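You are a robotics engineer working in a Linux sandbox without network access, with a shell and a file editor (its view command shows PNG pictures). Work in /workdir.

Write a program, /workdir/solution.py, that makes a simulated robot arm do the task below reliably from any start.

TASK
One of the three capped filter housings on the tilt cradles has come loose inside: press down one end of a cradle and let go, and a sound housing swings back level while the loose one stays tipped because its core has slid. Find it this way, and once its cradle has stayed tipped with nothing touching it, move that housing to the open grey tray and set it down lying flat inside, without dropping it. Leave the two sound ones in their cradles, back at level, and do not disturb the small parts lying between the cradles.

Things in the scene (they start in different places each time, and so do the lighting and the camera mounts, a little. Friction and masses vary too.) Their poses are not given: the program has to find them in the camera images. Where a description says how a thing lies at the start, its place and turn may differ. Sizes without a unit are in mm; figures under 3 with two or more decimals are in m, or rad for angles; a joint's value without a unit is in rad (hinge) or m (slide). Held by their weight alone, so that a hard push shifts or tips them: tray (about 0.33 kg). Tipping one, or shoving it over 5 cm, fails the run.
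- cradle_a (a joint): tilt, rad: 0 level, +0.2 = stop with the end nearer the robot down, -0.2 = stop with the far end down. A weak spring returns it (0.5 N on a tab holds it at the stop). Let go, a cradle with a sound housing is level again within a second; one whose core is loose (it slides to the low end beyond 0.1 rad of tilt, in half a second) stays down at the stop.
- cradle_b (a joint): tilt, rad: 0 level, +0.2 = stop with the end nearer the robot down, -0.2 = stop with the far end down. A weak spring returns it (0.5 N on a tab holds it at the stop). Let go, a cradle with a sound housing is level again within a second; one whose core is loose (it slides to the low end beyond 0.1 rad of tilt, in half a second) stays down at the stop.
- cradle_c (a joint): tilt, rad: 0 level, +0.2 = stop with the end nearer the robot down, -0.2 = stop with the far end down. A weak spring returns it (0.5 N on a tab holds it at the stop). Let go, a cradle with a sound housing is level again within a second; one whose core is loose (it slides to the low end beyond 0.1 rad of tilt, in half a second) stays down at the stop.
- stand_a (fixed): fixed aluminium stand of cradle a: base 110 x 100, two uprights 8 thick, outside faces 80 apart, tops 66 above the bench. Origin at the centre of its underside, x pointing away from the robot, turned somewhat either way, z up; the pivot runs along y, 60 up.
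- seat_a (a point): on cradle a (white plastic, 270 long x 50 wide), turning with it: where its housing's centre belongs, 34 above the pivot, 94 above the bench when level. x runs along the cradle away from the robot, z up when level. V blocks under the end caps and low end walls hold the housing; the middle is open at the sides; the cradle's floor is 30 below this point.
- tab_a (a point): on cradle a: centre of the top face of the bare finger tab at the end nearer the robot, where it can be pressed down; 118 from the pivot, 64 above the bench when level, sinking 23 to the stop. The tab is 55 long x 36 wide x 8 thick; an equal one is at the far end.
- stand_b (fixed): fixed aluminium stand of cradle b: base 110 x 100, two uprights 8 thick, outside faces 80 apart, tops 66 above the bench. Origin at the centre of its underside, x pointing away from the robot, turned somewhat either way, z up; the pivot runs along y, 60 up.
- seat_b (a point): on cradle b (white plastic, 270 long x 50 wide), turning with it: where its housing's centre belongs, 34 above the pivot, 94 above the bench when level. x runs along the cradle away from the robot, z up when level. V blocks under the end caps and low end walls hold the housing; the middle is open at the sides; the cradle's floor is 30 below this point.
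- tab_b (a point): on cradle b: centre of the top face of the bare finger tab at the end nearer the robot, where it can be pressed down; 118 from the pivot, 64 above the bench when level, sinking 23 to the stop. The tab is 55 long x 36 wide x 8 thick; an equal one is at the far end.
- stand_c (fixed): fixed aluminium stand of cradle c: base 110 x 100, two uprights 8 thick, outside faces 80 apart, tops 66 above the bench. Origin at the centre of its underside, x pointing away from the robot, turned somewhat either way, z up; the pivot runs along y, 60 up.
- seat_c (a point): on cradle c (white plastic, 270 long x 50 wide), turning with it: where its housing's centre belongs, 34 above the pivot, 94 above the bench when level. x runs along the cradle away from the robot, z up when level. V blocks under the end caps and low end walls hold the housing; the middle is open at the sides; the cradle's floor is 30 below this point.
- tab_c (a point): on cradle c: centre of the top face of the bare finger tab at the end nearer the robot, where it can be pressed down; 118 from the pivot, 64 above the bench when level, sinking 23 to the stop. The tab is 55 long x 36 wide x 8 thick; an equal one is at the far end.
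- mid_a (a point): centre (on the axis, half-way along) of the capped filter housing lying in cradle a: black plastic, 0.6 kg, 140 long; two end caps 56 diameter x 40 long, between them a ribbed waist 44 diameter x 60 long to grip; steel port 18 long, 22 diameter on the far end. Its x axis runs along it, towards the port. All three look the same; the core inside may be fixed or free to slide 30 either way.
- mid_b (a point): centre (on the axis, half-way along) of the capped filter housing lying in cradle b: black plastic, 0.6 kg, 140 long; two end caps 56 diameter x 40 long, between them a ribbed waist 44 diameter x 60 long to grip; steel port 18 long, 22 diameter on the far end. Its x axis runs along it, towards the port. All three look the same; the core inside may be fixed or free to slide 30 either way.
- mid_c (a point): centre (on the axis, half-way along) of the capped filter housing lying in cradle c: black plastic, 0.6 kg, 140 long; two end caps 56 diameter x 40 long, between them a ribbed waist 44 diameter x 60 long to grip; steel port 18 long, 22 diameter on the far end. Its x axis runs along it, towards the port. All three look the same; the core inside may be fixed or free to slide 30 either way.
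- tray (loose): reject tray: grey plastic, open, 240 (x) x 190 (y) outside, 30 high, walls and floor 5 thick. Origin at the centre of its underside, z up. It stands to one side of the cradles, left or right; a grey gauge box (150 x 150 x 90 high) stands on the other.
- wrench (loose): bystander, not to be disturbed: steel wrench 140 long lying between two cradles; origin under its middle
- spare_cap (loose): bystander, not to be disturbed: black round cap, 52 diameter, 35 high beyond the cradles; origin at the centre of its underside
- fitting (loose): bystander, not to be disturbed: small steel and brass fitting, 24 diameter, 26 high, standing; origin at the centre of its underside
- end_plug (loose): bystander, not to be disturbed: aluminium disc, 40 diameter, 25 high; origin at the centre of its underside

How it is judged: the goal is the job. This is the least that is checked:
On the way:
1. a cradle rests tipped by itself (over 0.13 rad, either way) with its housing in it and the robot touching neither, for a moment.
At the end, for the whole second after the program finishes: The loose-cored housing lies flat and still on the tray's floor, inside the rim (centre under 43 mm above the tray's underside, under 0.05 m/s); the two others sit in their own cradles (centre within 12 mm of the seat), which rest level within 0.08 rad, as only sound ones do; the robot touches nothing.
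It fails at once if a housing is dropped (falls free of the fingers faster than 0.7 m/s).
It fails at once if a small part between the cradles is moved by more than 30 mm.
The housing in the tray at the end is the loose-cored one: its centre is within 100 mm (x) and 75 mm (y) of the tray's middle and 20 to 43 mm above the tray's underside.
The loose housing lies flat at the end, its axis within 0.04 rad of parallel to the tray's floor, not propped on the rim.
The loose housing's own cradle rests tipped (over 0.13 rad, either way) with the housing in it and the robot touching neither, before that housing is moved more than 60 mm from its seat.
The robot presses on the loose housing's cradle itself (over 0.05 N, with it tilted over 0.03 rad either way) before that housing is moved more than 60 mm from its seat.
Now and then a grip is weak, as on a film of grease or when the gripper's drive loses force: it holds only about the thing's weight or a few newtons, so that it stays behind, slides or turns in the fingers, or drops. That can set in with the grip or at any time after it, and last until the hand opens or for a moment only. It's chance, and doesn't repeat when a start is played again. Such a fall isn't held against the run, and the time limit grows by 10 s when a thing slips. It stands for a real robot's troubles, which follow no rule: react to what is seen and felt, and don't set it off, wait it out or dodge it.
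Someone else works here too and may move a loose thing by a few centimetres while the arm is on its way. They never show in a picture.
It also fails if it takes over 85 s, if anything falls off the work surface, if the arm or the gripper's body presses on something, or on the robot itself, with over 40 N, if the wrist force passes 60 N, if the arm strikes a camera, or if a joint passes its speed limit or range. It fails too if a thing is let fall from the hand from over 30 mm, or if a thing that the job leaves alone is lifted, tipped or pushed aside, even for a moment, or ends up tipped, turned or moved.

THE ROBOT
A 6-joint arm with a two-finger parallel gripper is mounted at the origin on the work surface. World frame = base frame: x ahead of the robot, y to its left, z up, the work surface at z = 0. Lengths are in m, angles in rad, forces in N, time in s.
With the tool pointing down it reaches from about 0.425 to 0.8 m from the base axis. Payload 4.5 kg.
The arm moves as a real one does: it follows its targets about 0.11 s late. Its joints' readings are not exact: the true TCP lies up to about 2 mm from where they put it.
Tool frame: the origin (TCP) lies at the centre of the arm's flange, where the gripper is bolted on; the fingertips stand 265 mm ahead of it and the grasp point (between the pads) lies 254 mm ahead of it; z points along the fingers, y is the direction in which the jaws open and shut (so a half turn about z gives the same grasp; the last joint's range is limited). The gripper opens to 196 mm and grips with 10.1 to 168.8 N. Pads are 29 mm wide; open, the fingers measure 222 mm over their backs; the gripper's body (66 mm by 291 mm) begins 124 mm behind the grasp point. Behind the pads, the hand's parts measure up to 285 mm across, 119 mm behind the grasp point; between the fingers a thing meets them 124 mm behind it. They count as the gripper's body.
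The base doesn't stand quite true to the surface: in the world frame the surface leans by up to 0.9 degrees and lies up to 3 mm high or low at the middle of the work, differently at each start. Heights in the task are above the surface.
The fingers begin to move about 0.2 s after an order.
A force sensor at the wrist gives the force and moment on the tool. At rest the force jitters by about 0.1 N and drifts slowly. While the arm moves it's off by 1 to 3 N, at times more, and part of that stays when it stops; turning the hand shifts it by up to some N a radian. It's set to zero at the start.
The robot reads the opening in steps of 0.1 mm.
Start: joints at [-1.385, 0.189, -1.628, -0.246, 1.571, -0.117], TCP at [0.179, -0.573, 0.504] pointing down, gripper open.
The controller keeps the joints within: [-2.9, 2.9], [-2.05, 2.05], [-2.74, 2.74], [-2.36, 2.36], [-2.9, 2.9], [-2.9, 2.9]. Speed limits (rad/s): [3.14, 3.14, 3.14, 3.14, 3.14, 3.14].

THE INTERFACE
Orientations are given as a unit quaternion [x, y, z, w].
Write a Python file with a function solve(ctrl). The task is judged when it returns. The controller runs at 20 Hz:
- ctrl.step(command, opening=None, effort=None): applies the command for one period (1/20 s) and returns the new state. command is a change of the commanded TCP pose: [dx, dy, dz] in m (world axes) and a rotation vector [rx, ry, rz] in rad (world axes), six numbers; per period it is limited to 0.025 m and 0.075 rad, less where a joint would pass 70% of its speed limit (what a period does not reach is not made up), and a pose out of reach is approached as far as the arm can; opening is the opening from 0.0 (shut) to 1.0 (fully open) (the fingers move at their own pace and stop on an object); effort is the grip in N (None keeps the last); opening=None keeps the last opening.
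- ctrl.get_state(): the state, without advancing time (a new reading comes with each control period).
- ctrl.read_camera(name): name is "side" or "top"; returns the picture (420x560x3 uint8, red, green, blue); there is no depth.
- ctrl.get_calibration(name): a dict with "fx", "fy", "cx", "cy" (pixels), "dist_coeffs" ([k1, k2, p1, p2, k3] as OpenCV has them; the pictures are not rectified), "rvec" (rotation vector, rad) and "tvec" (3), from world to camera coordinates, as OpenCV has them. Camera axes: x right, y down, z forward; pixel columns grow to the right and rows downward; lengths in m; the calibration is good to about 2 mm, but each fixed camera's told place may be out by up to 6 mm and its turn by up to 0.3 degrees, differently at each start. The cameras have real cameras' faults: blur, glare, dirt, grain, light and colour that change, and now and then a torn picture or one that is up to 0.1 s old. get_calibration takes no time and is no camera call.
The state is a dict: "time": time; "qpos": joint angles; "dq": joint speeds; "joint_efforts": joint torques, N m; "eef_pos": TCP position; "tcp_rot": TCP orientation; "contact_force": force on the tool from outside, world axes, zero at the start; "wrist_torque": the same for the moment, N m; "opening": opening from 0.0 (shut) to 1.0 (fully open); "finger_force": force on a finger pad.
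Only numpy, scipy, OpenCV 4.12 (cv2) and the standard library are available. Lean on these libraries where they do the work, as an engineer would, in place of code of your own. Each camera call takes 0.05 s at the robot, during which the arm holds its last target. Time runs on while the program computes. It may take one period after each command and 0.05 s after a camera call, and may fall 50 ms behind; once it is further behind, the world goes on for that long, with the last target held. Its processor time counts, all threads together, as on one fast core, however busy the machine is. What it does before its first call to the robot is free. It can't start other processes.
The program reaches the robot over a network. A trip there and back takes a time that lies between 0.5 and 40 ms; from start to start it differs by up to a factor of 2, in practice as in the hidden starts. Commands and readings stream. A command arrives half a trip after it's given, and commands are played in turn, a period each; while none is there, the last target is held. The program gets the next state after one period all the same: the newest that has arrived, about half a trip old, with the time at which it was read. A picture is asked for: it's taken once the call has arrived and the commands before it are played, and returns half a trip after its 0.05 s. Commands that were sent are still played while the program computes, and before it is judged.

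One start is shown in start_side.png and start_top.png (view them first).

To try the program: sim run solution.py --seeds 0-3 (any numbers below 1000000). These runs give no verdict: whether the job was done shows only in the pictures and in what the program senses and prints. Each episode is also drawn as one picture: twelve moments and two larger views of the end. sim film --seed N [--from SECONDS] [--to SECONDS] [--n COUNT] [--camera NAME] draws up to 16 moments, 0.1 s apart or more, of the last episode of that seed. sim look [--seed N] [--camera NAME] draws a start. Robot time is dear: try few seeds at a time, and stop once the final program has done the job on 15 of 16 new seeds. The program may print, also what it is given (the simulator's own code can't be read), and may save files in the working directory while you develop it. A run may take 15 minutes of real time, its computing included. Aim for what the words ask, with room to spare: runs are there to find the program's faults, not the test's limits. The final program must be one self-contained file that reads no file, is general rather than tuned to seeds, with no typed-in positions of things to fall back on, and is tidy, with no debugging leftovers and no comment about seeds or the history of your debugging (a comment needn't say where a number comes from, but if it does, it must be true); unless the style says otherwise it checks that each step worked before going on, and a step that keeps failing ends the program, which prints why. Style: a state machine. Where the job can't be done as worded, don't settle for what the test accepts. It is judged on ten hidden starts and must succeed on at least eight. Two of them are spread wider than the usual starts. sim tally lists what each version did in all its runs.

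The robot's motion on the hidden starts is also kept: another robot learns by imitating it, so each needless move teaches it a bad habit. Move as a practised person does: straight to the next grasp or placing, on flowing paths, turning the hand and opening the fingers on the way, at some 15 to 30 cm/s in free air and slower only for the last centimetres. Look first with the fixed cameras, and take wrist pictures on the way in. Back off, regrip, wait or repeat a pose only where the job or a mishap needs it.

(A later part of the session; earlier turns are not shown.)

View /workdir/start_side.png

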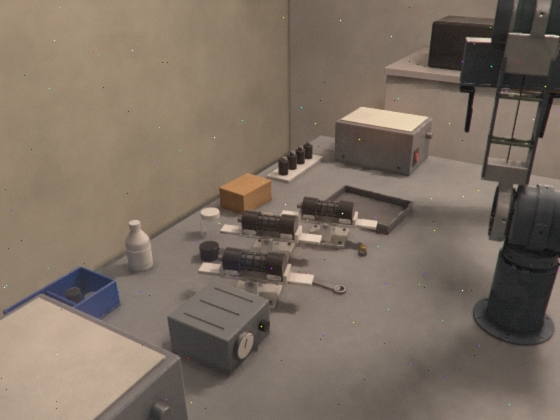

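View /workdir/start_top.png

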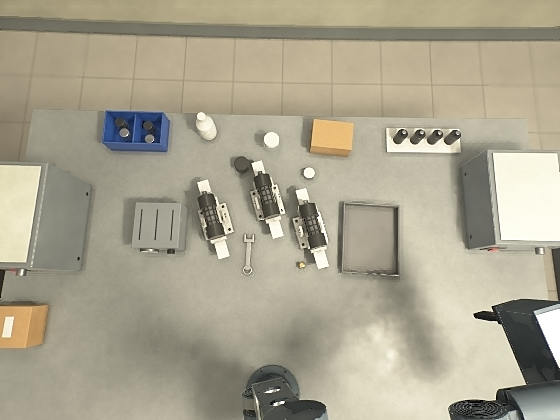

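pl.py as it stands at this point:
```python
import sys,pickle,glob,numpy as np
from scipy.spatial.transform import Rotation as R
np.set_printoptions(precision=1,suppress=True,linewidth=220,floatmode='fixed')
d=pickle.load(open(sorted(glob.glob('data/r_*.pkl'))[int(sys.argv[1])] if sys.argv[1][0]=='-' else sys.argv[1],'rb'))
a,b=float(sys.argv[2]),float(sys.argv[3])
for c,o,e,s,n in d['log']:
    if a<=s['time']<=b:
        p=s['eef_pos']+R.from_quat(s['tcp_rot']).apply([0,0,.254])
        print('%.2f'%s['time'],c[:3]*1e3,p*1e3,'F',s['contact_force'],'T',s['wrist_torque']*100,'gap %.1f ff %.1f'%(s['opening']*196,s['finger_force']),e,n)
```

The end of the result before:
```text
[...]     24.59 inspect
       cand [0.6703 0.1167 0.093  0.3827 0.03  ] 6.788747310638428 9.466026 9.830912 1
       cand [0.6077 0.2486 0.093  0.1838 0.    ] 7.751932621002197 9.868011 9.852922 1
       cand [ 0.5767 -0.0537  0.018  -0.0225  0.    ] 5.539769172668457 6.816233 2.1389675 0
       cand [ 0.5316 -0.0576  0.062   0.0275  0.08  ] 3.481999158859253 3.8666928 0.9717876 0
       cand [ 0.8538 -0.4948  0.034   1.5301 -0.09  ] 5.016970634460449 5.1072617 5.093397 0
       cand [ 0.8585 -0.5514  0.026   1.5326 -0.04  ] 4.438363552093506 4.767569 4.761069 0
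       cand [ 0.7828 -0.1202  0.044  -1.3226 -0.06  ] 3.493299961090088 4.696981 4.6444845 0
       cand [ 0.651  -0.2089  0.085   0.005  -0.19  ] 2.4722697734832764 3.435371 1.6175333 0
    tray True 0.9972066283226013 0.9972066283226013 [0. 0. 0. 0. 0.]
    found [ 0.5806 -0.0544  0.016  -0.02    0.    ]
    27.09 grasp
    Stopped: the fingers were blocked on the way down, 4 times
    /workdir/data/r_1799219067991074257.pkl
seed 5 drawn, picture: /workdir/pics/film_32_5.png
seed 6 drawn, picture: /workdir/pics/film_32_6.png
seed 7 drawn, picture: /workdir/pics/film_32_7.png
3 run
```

```bash
cd /workdir; cat > pd.py <<'E'
import sys,pickle,numpy as np,cv2
L=[]
for f in sys.argv[1:]:
    d=pickle.load(open(f,'rb'));t0=[l[3]['time'] for l in d['log'] if 'inspect' in l[4]][0]
    P=[p for p in d['pics'] if p[0]>t0][2:4];P.sort(key=lambda p:p[1]!='top')
    L.append(np.hstack([cv2.resize(P[0][2][130:310,150:420],(900,600),interpolation=cv2.INTER_CUBIC),cv2.resize(P[1][2][160:340,150:420],(900,600),interpolation=cv2.INTER_CUBIC)])[...,::-1])
cv2.imwrite('t.png',np.vstack(L))
E
python3 pd.py data/r_1799219097436256927.pkl data/r_1799219033583210824.pkl data/r_1799219067991074257.pkl; python3 pl.py data/r_1799219033583210824.pkl 11.5 13 | cut -c1-170;python3 pl.py data/r_1799219067991074257.pkl 12.9 13.6 | cut -c1-170
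```

View /workdir/t.png

```text
12.94 [ 0.0  0.0 -1.1] [578.1 -53.2  54.3] F [-0.8  0.4  0.4] T [2.3 2.5 1.6] gap 70.1 ff 0.0 None run/grasp/travel
12.99 [ 0.0  0.0 -1.1] [578.0 -53.2  53.1] F [-0.5  0.5  0.0] T [2.2 1.7 0.5] gap 70.1 ff 0.0 None run/grasp/travel
13.04 [ 0.0  0.0 -1.1] [578.0 -53.2  52.0] F [-0.5  0.1  0.0] T [1.7 1.7 0.9] gap 70.1 ff 0.0 None run/grasp/travel
13.09 [ 0.0  0.0 -1.1] [577.9 -53.2  50.8] F [-0.7  0.2  0.5] T [2.0 1.8 1.1] gap 70.1 ff 0.0 None run/grasp/travel
13.14 [ 0.0  0.0 -1.1] [577.9 -53.2  49.7] F [-0.8  0.2  0.2] T [1.2 1.2 0.0] gap 70.1 ff 0.0 None run/grasp/travel
13.19 [ 0.0  0.0 -1.1] [577.9 -53.2  48.6] F [-0.2 -0.0 -0.1] T [0.3 1.4 0.4] gap 70.1 ff 0.0 None run/grasp/travel
13.24 [ 0.0  0.0 -1.1] [577.9 -53.3  47.5] F [-0.3  0.2  0.1] T [1.4 1.7 0.1] gap 70.1 ff 0.0 None run/grasp/travel
13.29 [ 0.0  0.0 -1.1] [577.9 -53.3  46.4] F [ 0.2 -0.1  0.2] T [ 0.3  1.3 -0.3] gap 70.1 ff 0.1 None run/grasp/travel
13.34 [ 0.0  0.0 -1.1] [578.7 -53.6  46.2] F [-2.4  0.3 12.0] T [-27.7  67.9 -10.0] gap 70.1 ff 6.2 None run/grasp/travel
13.39 [0.0 0.0 3.4] [579.5 -54.0  46.2] F [-2.3  0.3 13.8] T [-36.7  64.8 -11.7] gap 69.9 ff 7.0 None run/grasp/ease_off
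13.44 [0.0 0.0 1.3] [579.3 -53.9  46.2] F [ 1.5 -0.5  5.4] T [-28.2 -39.6   4.8] gap 70.1 ff 2.4 None run/inspect/travel
13.49 [0.0 0.0 2.1] [578.3 -53.7  46.3] F [0.3 0.0 0.9] T [-2.4 -9.8  2.0] gap 70.1 ff 0.5 None run/inspect/travel
13.54 [0.0 0.0 4.2] [577.1 -53.4  46.9] F [-0.7 -0.3 -2.6] T [ 2.4  6.2 -0.2] gap 70.1 ff 0.0 None run/inspect/travel
13.59 [0.0 0.0 5.9] [576.5 -53.3  49.1] F [-0.5 -0.1 -3.1] T [2.2 5.0 0.6] gap 70.1 ff 0.0 None run/inspect/travel
Traceback (most recent call last):
  File "/workdir/pd.py", line 4, in <module>
    d=pickle.load(open(f,'rb'));t0=[l[3]['time'] for l in d['log'] if 'inspect' in l[4]][0]
                  ~~~~^^^^^^^^
FileNotFoundError: [Errno 2] No such file or directory: 'data/r_1799219033583210824.pkl'
Traceback (most recent call last):
  File "/workdir/pl.py", line 4, in <module>
    d=pickle.load(open(sorted(glob.glob('data/r_*.pkl'))[int(sys.argv[1])] if sys.argv[1][0]=='-' else sys.argv[1],'rb'))
                  ~~~~^^^^^^^^^^^^^^^^^^^^^^^^^^^^^^^^^^^^^^^^^^^^^^^^^^^^^^^^^^^^^^^^^^^^^^^^^^^^^^^^^^^^^^^^^^^^^^^^^^
FileNotFoundError: [Errno 2] No such file or directory: 'data/r_1799219033583210824.pkl'
```

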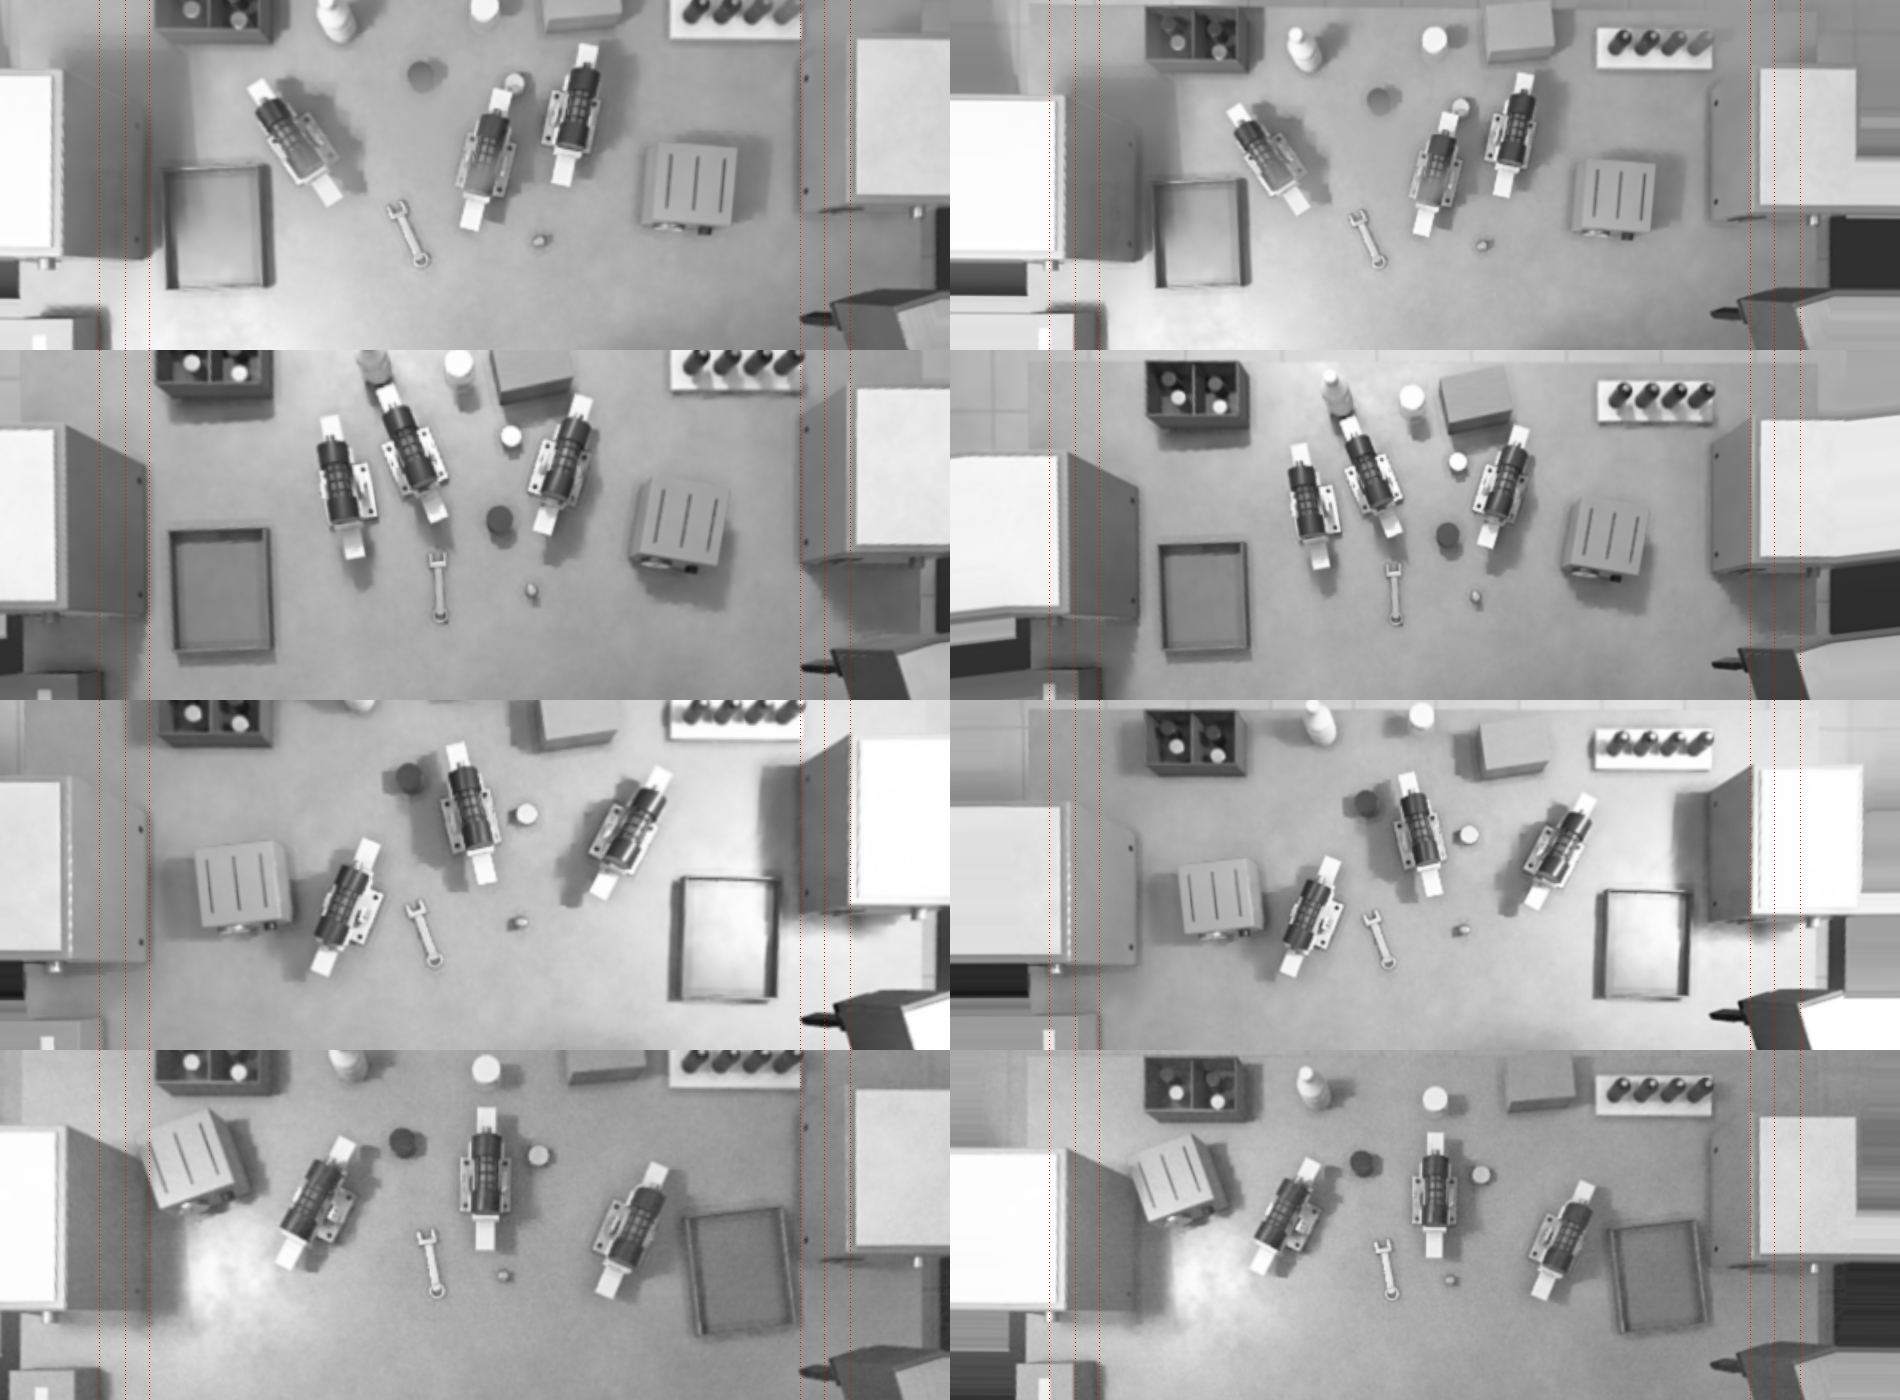

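```bash
cd /workdir; python3 pd.py data/r_1799219097436256927.pkl data/r_1799219067991074257.pkl
```

View /workdir/t.png

View /workdir/pics/film_32_6.png

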